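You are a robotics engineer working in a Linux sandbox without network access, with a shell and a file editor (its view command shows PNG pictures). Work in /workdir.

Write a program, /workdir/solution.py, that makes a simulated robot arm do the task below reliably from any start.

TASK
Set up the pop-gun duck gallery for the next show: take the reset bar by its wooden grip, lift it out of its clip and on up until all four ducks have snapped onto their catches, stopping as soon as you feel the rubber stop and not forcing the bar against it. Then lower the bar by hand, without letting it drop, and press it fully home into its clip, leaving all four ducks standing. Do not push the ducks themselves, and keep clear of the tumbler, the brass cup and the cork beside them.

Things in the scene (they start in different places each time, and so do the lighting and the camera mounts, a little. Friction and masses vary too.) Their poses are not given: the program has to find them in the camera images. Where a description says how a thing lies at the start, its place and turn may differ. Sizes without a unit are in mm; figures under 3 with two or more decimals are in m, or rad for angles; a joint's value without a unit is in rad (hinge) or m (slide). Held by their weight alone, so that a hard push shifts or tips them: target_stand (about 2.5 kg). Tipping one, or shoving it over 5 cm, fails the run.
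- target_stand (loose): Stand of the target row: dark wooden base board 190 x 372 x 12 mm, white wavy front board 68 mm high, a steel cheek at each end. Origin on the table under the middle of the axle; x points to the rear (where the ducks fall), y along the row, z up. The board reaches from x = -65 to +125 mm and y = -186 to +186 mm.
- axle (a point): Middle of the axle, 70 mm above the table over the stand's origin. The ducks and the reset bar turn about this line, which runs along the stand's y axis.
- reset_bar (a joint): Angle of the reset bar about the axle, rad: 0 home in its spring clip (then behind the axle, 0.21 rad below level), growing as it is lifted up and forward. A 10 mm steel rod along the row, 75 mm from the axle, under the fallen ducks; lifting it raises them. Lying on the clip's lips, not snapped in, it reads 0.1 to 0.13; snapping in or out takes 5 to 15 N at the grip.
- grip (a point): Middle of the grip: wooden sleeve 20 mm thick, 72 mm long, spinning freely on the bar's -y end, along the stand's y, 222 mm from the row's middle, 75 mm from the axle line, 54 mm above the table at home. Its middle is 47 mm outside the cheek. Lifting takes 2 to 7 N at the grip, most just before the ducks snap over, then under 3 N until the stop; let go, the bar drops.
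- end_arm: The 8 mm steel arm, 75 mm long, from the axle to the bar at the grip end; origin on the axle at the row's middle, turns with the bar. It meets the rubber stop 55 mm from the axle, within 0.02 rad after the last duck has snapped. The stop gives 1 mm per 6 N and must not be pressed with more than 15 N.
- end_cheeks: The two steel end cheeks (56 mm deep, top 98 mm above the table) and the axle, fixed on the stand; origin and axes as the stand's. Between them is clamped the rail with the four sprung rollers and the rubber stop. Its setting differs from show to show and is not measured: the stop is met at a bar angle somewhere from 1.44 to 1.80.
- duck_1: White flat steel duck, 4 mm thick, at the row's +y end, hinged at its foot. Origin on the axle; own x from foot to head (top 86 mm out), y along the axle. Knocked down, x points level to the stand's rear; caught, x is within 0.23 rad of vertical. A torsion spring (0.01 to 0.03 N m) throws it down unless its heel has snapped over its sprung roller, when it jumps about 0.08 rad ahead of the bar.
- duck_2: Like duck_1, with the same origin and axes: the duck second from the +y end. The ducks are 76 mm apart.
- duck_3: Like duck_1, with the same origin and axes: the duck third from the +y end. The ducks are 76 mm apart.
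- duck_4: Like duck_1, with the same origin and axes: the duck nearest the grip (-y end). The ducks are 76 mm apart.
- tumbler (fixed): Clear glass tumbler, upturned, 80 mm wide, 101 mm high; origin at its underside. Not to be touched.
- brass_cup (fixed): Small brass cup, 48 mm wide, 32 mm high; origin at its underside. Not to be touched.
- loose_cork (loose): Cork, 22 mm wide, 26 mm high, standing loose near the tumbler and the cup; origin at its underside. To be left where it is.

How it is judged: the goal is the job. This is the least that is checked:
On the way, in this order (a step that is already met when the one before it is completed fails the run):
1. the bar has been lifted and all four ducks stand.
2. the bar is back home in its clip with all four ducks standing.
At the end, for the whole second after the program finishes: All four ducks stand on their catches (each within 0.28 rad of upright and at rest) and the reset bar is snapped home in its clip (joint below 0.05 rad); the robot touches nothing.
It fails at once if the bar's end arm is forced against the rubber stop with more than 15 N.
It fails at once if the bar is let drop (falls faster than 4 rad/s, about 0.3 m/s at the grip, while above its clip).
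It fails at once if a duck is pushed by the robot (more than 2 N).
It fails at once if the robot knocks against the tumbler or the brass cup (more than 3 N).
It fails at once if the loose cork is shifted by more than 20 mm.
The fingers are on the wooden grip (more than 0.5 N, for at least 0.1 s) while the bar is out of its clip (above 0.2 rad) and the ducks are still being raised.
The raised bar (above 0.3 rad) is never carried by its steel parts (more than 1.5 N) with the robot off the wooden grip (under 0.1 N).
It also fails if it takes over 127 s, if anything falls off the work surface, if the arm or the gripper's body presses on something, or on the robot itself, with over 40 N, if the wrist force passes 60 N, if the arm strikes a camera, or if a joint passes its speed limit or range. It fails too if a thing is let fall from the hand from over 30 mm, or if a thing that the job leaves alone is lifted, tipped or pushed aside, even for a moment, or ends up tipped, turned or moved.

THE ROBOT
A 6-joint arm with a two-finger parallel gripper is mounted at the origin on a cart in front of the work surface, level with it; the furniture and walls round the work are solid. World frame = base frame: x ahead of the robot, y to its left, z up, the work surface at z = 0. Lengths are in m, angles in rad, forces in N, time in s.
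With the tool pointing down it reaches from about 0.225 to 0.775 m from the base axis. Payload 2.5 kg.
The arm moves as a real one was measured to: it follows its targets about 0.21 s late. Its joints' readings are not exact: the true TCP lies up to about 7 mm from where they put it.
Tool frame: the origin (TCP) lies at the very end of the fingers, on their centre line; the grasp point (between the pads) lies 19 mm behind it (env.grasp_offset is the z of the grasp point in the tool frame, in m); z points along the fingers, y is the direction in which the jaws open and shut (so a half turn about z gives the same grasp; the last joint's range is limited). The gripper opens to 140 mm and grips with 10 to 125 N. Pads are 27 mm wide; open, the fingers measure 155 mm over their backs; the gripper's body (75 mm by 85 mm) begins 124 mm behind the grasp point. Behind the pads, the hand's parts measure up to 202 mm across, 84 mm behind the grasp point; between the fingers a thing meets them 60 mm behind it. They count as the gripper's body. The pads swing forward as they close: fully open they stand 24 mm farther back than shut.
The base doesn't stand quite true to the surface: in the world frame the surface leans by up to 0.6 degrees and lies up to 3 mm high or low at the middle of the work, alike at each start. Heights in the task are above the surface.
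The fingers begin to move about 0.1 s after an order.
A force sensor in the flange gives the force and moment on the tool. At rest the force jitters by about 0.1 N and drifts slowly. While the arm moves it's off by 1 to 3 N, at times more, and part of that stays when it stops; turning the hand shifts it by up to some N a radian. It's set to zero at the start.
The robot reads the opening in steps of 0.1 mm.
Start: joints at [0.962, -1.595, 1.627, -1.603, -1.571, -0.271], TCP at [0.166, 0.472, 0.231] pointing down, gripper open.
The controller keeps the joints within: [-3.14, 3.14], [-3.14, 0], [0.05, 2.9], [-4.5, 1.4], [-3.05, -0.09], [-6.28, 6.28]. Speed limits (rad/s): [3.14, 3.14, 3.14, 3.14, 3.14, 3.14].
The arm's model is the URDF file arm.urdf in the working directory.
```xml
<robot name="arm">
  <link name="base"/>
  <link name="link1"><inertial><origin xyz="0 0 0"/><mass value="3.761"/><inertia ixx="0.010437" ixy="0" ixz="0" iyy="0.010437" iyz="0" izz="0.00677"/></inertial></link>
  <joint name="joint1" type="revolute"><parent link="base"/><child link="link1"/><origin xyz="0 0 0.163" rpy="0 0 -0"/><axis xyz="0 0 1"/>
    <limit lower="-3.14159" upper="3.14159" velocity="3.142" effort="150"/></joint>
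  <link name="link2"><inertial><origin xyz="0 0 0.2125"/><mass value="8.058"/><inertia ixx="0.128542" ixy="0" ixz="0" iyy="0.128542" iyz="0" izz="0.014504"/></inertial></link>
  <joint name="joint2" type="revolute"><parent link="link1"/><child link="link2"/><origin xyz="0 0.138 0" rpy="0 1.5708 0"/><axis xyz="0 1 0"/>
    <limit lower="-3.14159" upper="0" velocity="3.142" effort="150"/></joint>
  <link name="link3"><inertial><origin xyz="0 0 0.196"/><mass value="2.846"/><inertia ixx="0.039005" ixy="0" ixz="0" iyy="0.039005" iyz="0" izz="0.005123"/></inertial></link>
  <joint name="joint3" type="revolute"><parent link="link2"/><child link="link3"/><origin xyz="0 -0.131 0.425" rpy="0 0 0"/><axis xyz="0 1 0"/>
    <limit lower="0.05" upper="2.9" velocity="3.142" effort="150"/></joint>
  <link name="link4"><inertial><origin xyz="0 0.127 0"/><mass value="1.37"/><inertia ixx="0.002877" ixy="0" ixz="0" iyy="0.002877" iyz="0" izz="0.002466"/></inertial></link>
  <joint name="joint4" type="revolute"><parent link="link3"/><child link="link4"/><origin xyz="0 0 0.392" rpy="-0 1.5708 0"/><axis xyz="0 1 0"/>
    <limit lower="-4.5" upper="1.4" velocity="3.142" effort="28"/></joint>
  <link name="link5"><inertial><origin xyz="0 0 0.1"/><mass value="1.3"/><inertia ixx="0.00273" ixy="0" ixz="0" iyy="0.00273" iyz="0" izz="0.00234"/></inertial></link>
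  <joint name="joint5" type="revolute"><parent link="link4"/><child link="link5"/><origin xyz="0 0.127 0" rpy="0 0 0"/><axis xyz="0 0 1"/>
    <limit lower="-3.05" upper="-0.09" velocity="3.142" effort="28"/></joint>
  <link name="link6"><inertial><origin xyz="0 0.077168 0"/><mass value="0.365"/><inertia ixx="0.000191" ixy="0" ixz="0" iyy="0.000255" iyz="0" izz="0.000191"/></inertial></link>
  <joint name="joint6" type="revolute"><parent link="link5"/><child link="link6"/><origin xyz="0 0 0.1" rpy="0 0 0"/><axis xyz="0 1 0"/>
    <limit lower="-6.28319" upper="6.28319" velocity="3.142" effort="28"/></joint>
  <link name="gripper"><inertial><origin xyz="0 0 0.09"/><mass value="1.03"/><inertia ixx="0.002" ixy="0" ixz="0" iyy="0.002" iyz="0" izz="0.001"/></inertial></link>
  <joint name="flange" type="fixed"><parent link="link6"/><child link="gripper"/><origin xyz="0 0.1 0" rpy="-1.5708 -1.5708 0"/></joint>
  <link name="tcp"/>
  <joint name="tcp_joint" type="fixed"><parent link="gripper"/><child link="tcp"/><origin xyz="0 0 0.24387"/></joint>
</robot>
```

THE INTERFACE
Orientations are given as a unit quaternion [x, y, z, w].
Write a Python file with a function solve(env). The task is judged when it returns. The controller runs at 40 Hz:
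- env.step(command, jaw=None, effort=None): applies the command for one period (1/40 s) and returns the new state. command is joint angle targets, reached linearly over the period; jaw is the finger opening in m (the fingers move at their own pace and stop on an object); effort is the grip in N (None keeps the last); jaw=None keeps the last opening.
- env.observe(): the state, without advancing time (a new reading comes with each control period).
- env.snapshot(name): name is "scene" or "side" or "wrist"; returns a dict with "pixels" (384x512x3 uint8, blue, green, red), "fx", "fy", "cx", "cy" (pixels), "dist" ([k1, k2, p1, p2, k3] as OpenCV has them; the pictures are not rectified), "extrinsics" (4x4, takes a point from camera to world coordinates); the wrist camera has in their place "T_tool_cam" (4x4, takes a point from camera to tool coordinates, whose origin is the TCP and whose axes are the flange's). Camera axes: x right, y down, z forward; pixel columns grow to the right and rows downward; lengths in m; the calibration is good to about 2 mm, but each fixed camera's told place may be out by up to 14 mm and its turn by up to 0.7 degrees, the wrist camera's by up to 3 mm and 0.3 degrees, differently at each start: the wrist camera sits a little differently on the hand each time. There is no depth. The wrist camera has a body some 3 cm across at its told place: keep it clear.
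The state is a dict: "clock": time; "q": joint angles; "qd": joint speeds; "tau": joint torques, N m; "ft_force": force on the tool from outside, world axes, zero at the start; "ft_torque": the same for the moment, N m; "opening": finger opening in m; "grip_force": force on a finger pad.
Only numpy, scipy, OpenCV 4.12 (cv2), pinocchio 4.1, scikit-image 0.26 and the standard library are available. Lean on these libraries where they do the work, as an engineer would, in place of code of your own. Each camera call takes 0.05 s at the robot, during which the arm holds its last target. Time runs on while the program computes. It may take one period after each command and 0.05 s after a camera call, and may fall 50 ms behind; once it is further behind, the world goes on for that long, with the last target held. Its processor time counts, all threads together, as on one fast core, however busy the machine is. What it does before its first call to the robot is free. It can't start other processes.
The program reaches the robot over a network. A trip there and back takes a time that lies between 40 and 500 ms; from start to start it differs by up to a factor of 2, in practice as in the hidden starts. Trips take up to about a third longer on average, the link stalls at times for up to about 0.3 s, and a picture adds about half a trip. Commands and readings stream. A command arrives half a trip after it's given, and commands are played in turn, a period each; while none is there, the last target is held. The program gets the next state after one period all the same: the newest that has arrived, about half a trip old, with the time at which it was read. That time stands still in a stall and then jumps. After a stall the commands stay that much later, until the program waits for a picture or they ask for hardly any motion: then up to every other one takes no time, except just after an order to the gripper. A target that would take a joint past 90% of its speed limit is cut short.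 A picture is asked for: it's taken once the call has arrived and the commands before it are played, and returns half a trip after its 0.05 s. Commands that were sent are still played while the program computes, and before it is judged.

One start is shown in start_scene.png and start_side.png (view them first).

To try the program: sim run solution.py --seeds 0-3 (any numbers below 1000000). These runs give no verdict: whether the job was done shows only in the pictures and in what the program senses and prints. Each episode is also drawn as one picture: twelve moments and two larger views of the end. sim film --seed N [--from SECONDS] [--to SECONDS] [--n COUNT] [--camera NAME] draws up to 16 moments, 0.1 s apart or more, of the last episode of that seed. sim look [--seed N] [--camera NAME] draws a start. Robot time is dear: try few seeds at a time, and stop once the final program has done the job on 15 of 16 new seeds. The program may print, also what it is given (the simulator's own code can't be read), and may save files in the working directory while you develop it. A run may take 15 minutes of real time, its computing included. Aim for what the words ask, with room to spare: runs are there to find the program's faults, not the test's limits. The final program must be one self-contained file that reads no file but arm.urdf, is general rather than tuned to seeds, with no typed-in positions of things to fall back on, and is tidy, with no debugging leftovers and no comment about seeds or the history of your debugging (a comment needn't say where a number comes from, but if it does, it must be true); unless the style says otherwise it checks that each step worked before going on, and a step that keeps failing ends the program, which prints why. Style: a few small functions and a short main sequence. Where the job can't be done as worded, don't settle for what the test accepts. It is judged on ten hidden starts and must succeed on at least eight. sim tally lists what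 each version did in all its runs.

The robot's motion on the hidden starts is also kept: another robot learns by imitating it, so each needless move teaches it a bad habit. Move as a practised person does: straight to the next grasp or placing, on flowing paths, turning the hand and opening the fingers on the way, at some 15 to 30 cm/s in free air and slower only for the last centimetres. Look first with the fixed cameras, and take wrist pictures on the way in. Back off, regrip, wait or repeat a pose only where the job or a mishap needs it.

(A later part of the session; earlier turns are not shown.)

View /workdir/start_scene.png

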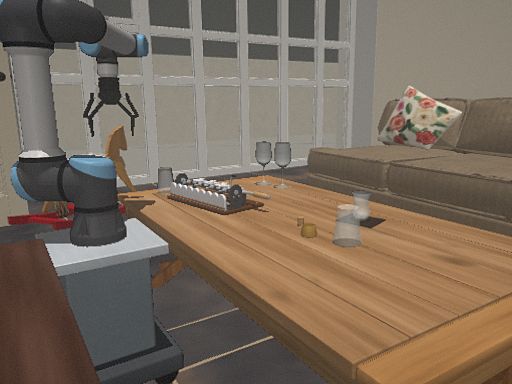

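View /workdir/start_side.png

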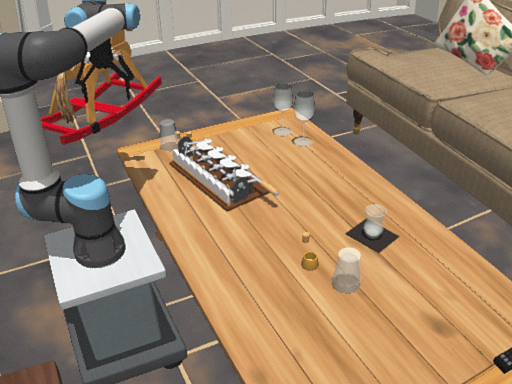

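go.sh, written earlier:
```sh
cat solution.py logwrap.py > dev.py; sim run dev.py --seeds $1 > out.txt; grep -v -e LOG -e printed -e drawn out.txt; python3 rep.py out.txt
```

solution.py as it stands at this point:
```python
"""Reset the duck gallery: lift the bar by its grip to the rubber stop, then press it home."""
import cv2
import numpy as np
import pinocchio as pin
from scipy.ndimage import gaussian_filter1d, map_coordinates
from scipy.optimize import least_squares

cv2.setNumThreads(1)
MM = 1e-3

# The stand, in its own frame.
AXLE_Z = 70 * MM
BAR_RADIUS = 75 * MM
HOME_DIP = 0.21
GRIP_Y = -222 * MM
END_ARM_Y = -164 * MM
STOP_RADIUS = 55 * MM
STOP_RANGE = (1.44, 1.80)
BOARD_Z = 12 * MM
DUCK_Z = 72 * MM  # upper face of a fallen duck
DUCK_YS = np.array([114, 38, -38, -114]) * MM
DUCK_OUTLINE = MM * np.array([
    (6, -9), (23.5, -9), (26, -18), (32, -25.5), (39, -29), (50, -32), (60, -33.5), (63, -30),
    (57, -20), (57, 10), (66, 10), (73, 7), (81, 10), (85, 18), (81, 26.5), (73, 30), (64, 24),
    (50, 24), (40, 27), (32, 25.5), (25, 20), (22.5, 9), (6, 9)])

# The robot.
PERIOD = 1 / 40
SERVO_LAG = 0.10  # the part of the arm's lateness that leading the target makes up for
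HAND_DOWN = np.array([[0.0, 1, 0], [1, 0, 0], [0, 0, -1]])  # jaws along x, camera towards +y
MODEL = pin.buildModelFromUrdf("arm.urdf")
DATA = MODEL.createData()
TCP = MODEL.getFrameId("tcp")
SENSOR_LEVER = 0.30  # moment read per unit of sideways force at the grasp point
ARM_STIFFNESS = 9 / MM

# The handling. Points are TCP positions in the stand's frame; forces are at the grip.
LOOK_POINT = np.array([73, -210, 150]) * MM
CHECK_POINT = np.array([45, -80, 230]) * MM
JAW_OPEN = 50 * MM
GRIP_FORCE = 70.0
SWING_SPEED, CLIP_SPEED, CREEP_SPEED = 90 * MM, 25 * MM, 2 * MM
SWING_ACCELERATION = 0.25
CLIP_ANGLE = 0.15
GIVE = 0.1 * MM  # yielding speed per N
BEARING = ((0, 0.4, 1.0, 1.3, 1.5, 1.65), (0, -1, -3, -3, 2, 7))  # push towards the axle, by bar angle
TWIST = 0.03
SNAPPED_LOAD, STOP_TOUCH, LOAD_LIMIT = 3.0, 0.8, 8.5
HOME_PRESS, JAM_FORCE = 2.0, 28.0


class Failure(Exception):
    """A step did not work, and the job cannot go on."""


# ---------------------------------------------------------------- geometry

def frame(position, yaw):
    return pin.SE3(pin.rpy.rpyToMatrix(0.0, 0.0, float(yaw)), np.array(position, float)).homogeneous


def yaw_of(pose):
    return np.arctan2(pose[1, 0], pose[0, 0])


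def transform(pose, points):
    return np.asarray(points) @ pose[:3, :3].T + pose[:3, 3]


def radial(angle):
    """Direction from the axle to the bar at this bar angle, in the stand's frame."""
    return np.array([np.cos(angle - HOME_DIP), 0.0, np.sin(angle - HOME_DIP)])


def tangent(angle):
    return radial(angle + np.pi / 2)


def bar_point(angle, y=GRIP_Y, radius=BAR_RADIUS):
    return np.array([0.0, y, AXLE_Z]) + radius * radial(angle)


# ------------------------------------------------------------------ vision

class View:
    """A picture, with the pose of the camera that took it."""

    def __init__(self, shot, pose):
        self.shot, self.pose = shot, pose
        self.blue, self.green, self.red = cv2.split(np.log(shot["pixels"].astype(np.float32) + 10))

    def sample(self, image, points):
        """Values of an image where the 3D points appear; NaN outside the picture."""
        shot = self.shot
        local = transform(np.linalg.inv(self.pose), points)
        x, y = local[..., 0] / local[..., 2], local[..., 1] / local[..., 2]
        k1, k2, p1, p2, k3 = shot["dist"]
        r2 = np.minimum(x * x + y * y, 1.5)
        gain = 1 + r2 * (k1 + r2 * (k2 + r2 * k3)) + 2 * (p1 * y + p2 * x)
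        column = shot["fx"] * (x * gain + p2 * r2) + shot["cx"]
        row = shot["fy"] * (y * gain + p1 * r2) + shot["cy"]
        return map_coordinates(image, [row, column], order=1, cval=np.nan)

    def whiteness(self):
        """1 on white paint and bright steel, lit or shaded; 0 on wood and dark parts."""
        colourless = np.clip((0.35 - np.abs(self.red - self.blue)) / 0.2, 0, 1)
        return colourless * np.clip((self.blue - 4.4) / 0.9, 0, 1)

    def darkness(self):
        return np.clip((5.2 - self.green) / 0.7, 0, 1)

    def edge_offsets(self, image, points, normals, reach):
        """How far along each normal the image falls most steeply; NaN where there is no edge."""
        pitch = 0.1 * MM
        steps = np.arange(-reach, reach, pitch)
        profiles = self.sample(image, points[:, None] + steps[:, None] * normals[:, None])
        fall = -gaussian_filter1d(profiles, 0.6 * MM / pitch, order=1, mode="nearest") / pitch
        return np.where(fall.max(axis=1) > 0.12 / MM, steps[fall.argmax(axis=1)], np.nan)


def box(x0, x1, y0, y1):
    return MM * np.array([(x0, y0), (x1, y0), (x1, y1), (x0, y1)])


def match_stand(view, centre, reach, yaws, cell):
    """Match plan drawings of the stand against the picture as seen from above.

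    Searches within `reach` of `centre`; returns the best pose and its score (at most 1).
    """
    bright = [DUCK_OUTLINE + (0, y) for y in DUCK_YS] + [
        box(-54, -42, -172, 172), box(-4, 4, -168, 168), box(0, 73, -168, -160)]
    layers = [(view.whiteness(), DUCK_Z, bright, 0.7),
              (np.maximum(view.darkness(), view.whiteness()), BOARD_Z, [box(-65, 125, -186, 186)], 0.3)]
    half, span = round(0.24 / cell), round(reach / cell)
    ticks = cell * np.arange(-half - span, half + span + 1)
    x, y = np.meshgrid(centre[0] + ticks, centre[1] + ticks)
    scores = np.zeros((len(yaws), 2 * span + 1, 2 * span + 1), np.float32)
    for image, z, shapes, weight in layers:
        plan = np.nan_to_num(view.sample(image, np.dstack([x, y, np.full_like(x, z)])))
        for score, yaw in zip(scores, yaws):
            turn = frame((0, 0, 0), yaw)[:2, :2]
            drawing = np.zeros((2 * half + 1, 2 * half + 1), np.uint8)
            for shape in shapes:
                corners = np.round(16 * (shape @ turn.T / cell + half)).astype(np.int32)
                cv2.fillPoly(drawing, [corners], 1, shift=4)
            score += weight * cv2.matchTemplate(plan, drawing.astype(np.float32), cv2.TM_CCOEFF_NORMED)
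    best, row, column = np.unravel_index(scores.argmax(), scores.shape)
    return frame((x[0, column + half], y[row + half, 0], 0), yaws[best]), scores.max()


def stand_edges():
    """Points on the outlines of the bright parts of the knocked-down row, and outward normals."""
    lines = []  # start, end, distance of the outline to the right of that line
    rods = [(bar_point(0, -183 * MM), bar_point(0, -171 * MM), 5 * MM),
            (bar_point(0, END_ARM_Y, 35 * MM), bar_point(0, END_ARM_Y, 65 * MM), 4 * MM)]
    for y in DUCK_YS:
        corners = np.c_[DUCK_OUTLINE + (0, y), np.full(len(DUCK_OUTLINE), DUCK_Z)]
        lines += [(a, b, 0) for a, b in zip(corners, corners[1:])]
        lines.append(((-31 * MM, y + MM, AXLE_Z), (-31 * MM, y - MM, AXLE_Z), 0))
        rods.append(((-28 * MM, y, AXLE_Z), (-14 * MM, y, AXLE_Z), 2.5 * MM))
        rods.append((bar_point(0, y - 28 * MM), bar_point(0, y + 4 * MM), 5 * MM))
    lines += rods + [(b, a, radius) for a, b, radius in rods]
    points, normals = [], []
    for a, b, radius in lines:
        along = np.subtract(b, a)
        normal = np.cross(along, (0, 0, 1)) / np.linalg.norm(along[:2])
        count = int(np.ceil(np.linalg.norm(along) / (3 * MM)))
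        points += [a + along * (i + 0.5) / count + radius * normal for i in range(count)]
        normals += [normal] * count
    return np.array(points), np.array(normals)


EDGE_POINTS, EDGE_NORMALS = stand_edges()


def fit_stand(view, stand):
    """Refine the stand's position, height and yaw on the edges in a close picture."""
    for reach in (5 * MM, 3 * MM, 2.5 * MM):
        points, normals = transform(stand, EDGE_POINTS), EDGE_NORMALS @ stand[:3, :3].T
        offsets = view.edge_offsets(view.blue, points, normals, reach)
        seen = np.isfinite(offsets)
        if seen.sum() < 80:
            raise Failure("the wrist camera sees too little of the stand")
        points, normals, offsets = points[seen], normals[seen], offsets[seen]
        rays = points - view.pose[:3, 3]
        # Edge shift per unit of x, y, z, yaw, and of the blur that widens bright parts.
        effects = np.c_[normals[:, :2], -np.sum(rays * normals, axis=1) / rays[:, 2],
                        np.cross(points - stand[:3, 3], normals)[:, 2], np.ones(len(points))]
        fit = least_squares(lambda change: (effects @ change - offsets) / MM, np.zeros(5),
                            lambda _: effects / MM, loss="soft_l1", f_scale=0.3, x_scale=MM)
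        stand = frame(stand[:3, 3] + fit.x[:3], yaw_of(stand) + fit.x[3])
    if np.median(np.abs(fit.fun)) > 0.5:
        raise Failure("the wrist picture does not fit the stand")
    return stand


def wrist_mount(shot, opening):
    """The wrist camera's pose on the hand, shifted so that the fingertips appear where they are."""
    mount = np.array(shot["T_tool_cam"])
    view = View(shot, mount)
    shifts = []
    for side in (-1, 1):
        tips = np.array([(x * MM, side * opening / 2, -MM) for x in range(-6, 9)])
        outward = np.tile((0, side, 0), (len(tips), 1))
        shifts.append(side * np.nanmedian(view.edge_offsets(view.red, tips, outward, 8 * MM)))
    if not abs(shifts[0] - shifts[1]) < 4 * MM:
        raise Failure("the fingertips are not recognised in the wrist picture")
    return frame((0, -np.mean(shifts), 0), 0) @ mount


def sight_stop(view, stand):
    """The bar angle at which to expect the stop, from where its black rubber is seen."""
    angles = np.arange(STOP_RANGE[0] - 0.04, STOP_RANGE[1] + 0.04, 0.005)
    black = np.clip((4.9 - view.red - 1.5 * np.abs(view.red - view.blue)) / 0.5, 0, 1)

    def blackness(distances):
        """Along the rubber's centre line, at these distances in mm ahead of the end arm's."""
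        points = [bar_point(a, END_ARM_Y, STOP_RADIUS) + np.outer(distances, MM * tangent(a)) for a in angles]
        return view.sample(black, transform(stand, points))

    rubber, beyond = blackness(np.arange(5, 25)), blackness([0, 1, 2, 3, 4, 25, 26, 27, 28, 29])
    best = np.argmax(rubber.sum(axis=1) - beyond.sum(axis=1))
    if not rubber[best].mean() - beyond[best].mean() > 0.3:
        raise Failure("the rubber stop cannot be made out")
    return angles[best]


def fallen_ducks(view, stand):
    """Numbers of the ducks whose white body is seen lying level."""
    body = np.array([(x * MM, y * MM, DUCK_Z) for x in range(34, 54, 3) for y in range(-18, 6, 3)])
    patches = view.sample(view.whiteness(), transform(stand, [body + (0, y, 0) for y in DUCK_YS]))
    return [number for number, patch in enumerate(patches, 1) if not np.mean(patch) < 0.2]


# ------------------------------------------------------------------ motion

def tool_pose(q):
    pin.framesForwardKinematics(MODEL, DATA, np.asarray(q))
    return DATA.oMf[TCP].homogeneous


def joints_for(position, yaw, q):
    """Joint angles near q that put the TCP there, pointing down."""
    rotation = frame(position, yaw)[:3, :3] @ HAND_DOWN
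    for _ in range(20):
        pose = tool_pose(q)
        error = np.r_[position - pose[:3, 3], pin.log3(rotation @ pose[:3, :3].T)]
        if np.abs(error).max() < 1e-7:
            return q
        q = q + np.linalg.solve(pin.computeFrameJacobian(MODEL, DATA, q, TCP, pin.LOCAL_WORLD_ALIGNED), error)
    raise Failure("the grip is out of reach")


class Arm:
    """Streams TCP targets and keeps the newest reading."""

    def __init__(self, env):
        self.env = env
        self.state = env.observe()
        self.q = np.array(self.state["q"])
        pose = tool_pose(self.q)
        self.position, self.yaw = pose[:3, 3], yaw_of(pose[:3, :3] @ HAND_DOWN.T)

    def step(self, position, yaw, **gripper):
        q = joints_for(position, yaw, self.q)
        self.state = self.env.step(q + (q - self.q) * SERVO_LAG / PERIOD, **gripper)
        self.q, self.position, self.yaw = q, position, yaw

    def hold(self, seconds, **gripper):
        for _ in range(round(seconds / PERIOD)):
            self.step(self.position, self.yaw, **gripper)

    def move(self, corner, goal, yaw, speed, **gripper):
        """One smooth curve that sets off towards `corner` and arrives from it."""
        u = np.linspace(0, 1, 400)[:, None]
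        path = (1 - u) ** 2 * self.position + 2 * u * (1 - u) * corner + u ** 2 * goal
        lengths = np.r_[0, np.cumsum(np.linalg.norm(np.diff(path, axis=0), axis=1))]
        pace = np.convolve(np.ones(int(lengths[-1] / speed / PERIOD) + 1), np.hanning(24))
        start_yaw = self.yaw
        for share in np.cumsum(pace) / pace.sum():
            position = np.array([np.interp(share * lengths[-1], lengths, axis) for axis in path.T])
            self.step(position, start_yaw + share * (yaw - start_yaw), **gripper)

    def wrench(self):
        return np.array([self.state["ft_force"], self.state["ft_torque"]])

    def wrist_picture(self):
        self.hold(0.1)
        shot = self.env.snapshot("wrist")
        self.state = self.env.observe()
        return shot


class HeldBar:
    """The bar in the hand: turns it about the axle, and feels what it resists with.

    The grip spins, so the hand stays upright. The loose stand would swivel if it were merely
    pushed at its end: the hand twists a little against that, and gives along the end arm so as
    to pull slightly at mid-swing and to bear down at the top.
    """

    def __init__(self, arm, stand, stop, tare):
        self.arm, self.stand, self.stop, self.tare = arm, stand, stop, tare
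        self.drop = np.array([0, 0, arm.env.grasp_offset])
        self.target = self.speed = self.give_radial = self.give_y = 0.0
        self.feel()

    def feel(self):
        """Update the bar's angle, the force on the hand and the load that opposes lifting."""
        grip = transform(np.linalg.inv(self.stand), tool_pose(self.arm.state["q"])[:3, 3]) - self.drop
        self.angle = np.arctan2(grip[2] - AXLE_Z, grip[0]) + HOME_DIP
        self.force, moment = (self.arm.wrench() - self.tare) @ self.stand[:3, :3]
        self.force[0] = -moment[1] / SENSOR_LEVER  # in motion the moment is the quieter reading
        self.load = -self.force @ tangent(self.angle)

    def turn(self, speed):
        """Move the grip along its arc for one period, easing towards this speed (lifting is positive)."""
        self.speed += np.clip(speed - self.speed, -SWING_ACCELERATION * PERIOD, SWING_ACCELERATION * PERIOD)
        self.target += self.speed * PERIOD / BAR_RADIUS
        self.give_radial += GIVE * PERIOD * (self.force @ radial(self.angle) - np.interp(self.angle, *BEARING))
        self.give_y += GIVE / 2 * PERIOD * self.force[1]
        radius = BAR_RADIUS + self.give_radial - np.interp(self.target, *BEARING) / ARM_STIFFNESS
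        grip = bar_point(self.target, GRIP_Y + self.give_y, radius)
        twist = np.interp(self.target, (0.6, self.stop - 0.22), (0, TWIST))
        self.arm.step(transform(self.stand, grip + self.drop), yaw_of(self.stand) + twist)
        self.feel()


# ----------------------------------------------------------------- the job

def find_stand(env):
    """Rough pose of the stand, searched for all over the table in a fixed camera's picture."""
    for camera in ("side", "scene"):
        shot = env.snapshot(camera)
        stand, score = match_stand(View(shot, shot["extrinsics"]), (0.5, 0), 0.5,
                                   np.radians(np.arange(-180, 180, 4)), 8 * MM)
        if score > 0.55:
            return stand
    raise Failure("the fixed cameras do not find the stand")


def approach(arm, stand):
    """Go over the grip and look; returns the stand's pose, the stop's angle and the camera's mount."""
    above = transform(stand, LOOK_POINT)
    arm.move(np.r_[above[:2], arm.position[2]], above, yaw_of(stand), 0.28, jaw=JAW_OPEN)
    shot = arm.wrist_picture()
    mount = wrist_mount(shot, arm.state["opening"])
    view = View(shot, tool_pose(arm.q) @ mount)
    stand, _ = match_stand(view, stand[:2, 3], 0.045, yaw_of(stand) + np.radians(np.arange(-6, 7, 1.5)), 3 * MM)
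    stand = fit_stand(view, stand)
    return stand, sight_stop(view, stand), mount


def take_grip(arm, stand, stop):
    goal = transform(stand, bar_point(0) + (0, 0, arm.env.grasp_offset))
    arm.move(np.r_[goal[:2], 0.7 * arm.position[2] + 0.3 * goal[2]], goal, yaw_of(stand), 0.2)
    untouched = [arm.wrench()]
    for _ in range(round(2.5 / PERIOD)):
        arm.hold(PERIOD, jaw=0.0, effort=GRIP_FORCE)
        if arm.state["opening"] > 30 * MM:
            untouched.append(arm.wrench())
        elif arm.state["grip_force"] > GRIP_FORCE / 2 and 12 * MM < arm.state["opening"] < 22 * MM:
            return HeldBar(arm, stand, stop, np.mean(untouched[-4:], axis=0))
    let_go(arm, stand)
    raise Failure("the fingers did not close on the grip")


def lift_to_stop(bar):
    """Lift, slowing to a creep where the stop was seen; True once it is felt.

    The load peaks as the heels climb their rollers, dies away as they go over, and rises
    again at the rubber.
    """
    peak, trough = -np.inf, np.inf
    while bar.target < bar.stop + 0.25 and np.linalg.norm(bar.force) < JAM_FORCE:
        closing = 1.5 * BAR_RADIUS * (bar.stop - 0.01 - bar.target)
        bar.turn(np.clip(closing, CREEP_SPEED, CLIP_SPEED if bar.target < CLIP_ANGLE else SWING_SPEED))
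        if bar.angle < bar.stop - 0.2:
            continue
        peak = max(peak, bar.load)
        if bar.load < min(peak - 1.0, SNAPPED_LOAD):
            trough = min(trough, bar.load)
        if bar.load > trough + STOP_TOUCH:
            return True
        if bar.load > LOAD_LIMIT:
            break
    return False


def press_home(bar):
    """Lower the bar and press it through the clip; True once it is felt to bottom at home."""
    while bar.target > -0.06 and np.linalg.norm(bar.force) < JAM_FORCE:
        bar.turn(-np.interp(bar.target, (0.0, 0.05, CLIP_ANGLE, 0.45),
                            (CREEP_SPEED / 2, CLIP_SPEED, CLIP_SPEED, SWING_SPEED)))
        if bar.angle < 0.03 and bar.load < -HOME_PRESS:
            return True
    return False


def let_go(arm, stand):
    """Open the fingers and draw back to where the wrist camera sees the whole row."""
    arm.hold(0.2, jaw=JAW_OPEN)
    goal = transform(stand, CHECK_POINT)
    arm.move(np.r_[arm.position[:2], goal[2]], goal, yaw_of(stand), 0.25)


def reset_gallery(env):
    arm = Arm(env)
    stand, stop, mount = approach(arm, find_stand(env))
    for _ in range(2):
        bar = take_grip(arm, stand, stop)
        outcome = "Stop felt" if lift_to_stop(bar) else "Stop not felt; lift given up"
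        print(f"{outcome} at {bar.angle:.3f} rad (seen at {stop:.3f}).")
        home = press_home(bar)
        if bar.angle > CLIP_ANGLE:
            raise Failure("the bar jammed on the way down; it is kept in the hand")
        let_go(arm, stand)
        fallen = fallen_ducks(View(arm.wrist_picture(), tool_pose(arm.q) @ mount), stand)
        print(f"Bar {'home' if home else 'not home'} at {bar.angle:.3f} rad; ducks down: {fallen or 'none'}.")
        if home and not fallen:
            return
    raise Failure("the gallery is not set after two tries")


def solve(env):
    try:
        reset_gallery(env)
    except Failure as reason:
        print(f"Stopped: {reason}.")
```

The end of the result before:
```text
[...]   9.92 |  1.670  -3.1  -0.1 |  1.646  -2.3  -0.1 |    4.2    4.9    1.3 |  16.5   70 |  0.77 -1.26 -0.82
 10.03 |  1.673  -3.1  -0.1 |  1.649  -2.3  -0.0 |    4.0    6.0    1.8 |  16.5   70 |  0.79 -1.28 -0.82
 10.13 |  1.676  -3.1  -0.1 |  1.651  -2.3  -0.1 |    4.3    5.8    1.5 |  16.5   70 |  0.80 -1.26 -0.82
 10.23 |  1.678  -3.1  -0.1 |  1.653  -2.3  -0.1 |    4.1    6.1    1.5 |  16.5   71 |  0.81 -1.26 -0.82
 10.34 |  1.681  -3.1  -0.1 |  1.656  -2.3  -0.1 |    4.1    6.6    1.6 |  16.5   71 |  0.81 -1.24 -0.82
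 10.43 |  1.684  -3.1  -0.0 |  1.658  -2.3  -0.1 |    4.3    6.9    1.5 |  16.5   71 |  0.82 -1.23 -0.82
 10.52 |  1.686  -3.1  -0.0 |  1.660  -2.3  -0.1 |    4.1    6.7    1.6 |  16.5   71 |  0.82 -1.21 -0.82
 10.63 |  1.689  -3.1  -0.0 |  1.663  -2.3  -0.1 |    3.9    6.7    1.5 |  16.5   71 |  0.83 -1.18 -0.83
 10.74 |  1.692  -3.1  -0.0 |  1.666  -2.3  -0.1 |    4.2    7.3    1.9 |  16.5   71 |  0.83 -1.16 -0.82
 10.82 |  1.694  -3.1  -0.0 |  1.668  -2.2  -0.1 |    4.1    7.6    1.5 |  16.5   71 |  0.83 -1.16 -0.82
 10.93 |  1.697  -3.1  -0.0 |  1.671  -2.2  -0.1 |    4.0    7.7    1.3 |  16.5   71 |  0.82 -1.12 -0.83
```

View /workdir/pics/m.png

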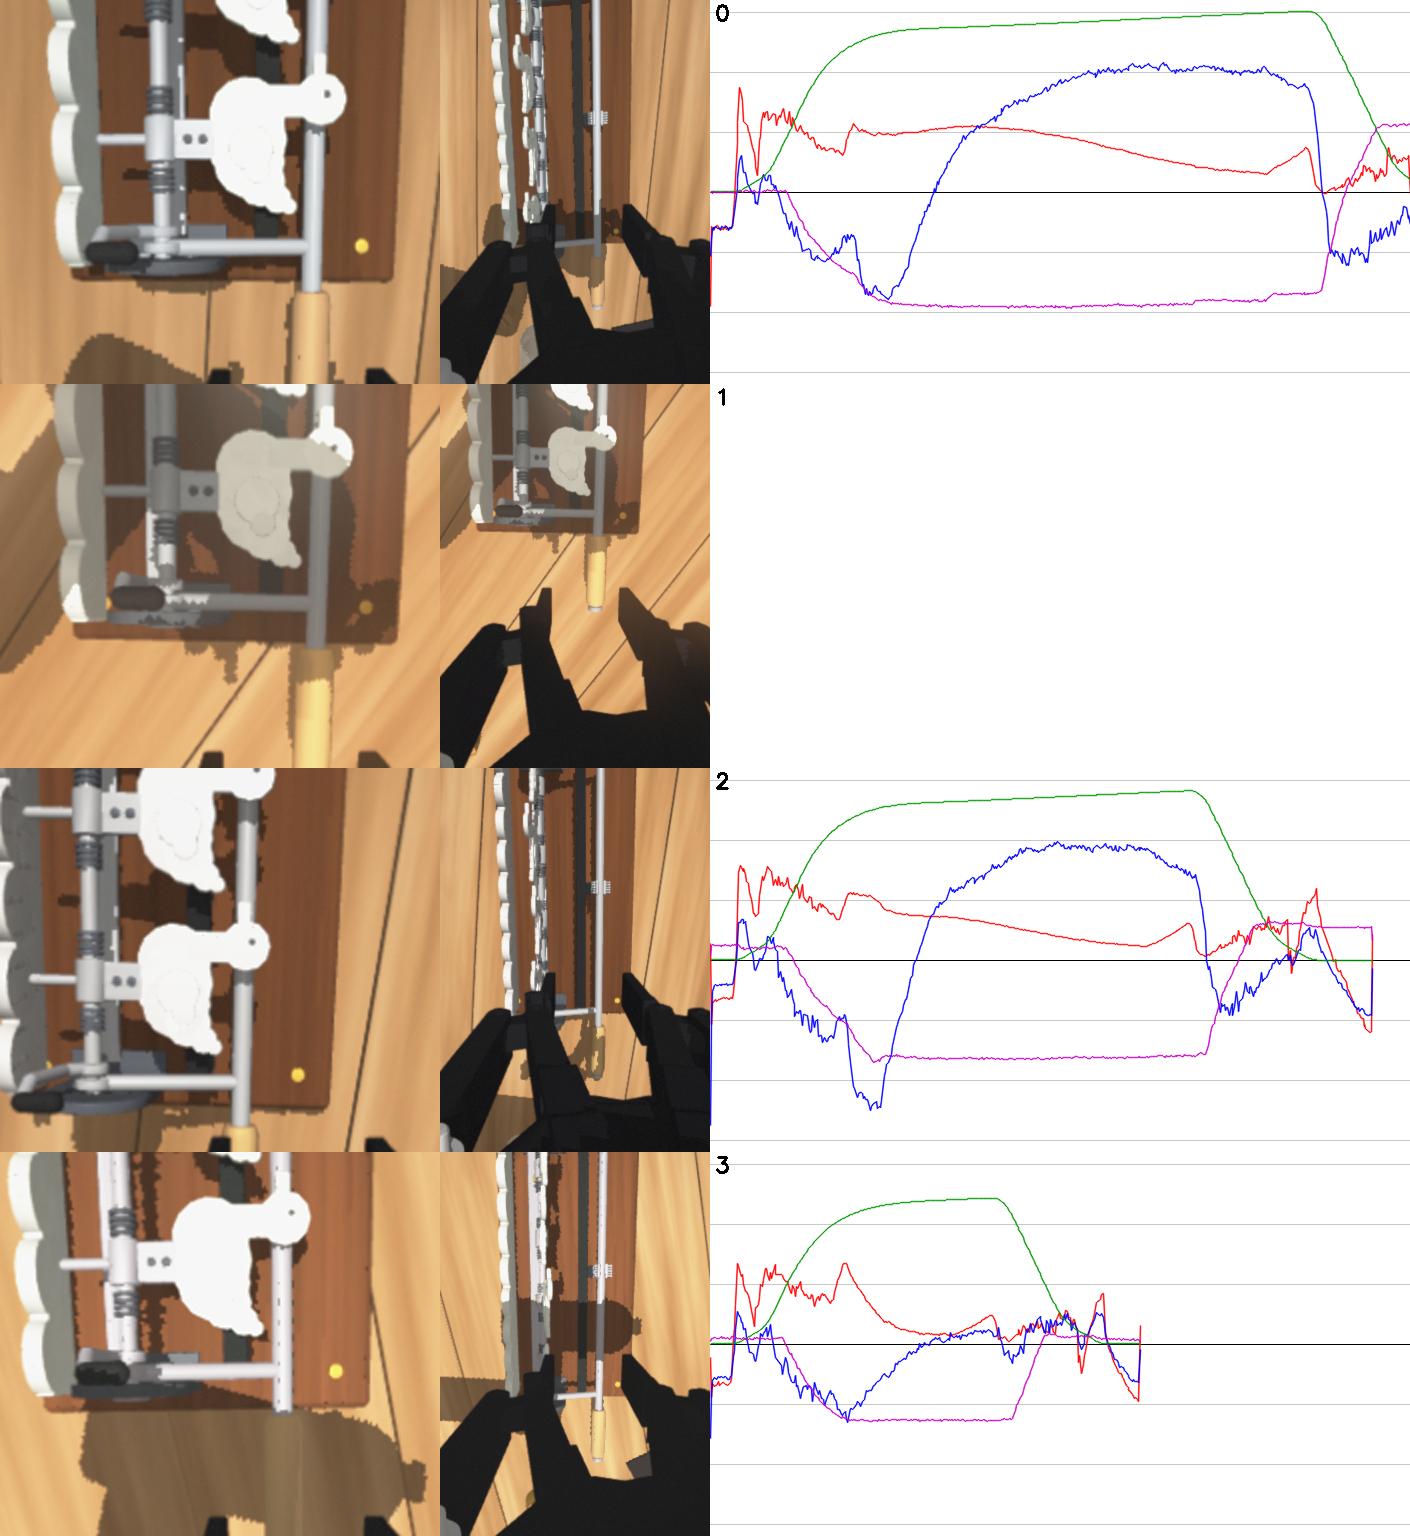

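```bash
cd /workdir; python3 - <<'E'
s=open('solution.py').read()
i=s.index('def sight_stop');j=s.index('def fallen_ducks')
s=s[:i]+'''def sight_stop(view, stand):
    """The bar angle at which to expect the stop, from the outline of its black, round-ended rubber."""
    angles = np.arange(STOP_RANGE[0] - 0.04, STOP_RANGE[1] + 0.04, 0.005)
    fan = np.linspace(-1.1, 1.1, 9)
    outward = np.array([(side * np.cos(a), np.sin(a), 0) for side in (1, -1) for a in fan])
    ahead = np.repeat([8.5 * MM, 20.5 * MM], len(fan))  # centres of its two ends, from the end arm
    centres = np.array([bar_point(a, END_ARM_Y, STOP_RADIUS) + np.outer(ahead, tangent(a)) for a in angles])
    inside, outside = (view.sample(view.red, transform(stand, centres + radius * outward))
                       for radius in (3.5 * MM, 5.5 * MM))
    contrast = np.tanh((outside - inside) / 0.6).mean(axis=1)
    if not contrast.max() > 0.2:
        raise Failure("the rubber stop cannot be made out")
    return angles[contrast.argmax()]


'''+s[j:]
s=s.replace('SENSOR_LEVER = 0.30 ','SENSOR_LEVER = 0.325 ')
s=s.replace('SWING_SPEED, CLIP_SPEED, CREEP_SPEED = 90 * MM, 25 * MM, 2 * MM','SWING_SPEED, CLIP_SPEED, ROLLER_SPEED, CREEP_SPEED = 90 * MM, 25 * MM, 7 * MM, 2 * MM')
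s=s.replace('TWIST = 0.03\n','TWIST = 0.048  # at the peak load\n')
s=s.replace('ARM_STIFFNESS = 9 / MM\n','ARM_STIFFNESS = 9 / MM\nARM_FLEX = ((0.4, 1.55), (0, 0.8 * MM))  # outward stray under the lifting load, by bar angle\n')
s=s.replace('self.target = self.speed = self.give_radial','self.target = self.speed = self.twist = self.give_radial')
s=s.replace('''    def turn(self, speed):
        """Move the grip along its arc for one period, easing towards this speed (lifting is positive)."""
''','''    def turn(self, speed, twist):
        """Move the grip along its arc for one period, easing towards this speed (up is positive) and twist."""
        self.twist += (twist - self.twist) * PERIOD / 0.15
''')
s=s.replace('''        radius = BAR_RADIUS + self.give_radial - np.interp(self.target, *BEARING) / ARM_STIFFNESS
        grip = bar_point(self.target, GRIP_Y + self.give_y, radius)
        twist = np.interp(self.target, (0.6, self.stop - 0.22), (0, TWIST))
''','''        inset = np.interp(self.target, *BEARING) / ARM_STIFFNESS + np.interp(self.target, *ARM_FLEX)
        grip = bar_point(self.target, GRIP_Y + self.give_y, BAR_RADIUS + self.give_radial - inset)
''').replace('yaw_of(self.stand) + twist)','yaw_of(self.stand) + self.twist)')
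s=s.replace('''        closing = 1.5 * BAR_RADIUS * (bar.stop - 0.01 - bar.target)
        bar.turn(np.clip(closing, CREEP_SPEED, CLIP_SPEED if bar.target < CLIP_ANGLE else SWING_SPEED))
''','''        to_go = bar.stop - bar.target
        speed = np.interp(to_go, (0.02, 0.07, 0.25, 0.5), (CREEP_SPEED, ROLLER_SPEED, ROLLER_SPEED, SWING_SPEED))
        load_share = np.interp(to_go, (0.18, 0.27, 1.0), (1, 0.5, 0)) * (bar.load / peak if peak > 2 else 1)
        bar.turn(speed if bar.target > CLIP_ANGLE else CLIP_SPEED, TWIST * load_share)
''')
s=s.replace('''        bar.turn(-np.interp(bar.target, (0.0, 0.05, CLIP_ANGLE, 0.45),
                            (CREEP_SPEED / 2, CLIP_SPEED, CLIP_SPEED, SWING_SPEED)))
''','''        speed = np.interp(bar.target, (0, 0.04, CLIP_ANGLE, 0.45), (CREEP_SPEED / 2, CLIP_SPEED, CLIP_SPEED, SWING_SPEED))
        bar.turn(-speed, 0)
''')
open('solution.py','w').write(s)
E
cat > t2.py <<'E'
import sys,pickle
exec(open('solution.py').read().replace("    if not contrast.max()","    far=np.abs(angles-angles[contrast.argmax()])>.05;print('contrast %.2f rival %.2f'%(contrast.max(),contrast[far].max()),end=' ')\n    if not contrast.max()").replace("    if np.median(np.abs(fit.fun))","    print('n',seen.sum(),'res %.2f'%np.median(np.abs(fit.fun)),end=' ')\n    if np.median(np.abs(fit.fun))").replace("    if not abs(shifts","    print('tips %.1f'%((shifts[0]-shifts[1])*1e3),end=' ')\n    if not abs(shifts").replace("    return [number for","    print(patches.mean(1).round(2),end=' ')\n    return [number for"))
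for n in sys.argv[1:]:
    log,shots,st=pickle.load(open(f'data/r{n}.pkl','rb'));c=shots[0][1]
    s0,sc=match_stand(View(c,c['extrinsics']),(.5,0),.5,np.radians(np.arange(-180,180,4)),.008)
    print(n,'score %.2f'%sc,'err',(transform(np.linalg.inv(st[0]),s0[:3,3])[:2]*1e3).round(),'%.1f yaw %.0f'%(np.degrees(yaw_of(s0)-yaw_of(st[0])),np.degrees(yaw_of(st[0]))),end=' ')
    _,c,s,i=shots[1];m=wrist_mount(c,s['opening']);v=View(c,tool_pose(log[i-1][0])@m);fit_stand(v,st[0])
    print('%.3f'%sight_stop(v,st[0]),end=' ');fallen_ducks(v,st[0])
    _,c,s,i=shots[-1];fallen_ducks(View(c,tool_pose(log[i-1][0])@m),st[0]);print()
E
python3 t2.py 0 1 2 3; sed -i 's#g\[:,13\]/.3\*#g[:,13]/.325*#' rep.py;  bash go.sh 0-2
```

View /workdir/pics/m.png

```text
0 score 0.71 err [-14.  -8.] 0.4 yaw 4 tips -1.0 n 214 res 0.29 contrast 0.74 rival 0.21 1.745 [nan nan nan  1.] [0. 0. 0. 0.] 
1 score 0.66 err [-21. -23.] 1.1 yaw 35 tips -0.8 n 189 res 0.19 contrast 0.70 rival 0.28 1.595 [ nan  nan  nan 0.94] [ nan  nan  nan 0.94] 
2 score 0.72 err [17. 26.] 1.7 yaw 6 tips -1.2 n 268 res 0.38 contrast 0.79 rival 0.22 1.680 [nan nan  1.  1.] [0. 0. 0. 0.] 
3 score 0.71 err [  3. -21.] -0.8 yaw -11 tips -1.5 n 188 res 0.40 contrast 0.80 rival 0.34 1.525 [nan nan nan  1.] [0. 0. 0. 0.] 
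seed 0: ran (19.82 s, 0.07 s of it while the program computed)
  peaks (forces smoothed over 0.04 s; joint_speed as a share of its limit): {'wrist_N': 8.0, 'joint_speed': 0.26}
    Stop felt at 1.753 rad (seen at 1.745).
    Bar home at 0.002 rad; ducks down: none.
seed 1: ran (18.61 s, 0.07 s of it while the program computed)
  peaks (forces smoothed over 0.04 s; joint_speed as a share of its limit): {'wrist_N': 7.48, 'joint_speed': 0.33}
    Stop felt at 1.591 rad (seen at 1.595).
    Bar home at 0.003 rad; ducks down: none.
seed 2: ran (47.84 s, 0.07 s of it while the program computed)
  peaks (forces smoothed over 0.04 s; joint_speed as a share of its limit): {'wrist_N': 13.72, 'joint_speed': 0.28}
    Stop not felt; lift given up at 1.857 rad (seen at 1.680).
    Bar home at -0.022 rad; ducks down: [1, 2, 3, 4].
    Stop not felt; lift given up at 1.802 rad (seen at 1.680).
    Bar home at -0.020 rad; ducks down: [1, 2, 3, 4].
    Stopped: the gallery is not set after two tries.
3 run
0: T 17.8 snap 0.40 out 8.8 hump 5.6 stopN 2.6 in -2.3 home -5.6 fr -5.4 7.8 fzup 9.2 edge0 -0.2 edge1 0.6 0.3 z 5.3 mount -2.3
1: T 16.6 snap 0.40 out 8.6 hump 6.0 stopN 2.8 in -1.2 home -6.3 fr -4.7 4.9 fzup 8.9 edge0 -0.1 edge1 1.0 0.0 z 3.8 mount 0.6
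2: T 45.8 snap 0.37 out 8.0 hump 8.8 stopN 2.2 in -1.1 home -5.6 fr -13.7 9.7 fzup 11.5 edge0 0.4 edge1 -12.1 nan z 2.3 mount -2.2
/workdir/rep.py:14: RuntimeWarning: All-NaN slice encountered
  P=transform(st[0],[(.125,y*MM,.012) for y in ys]);N=np.tile(-st[0][:3,0],(len(P),1));return -np.nanmedian(v.edge_offsets(v.green,P,N,.015))*1e3
```

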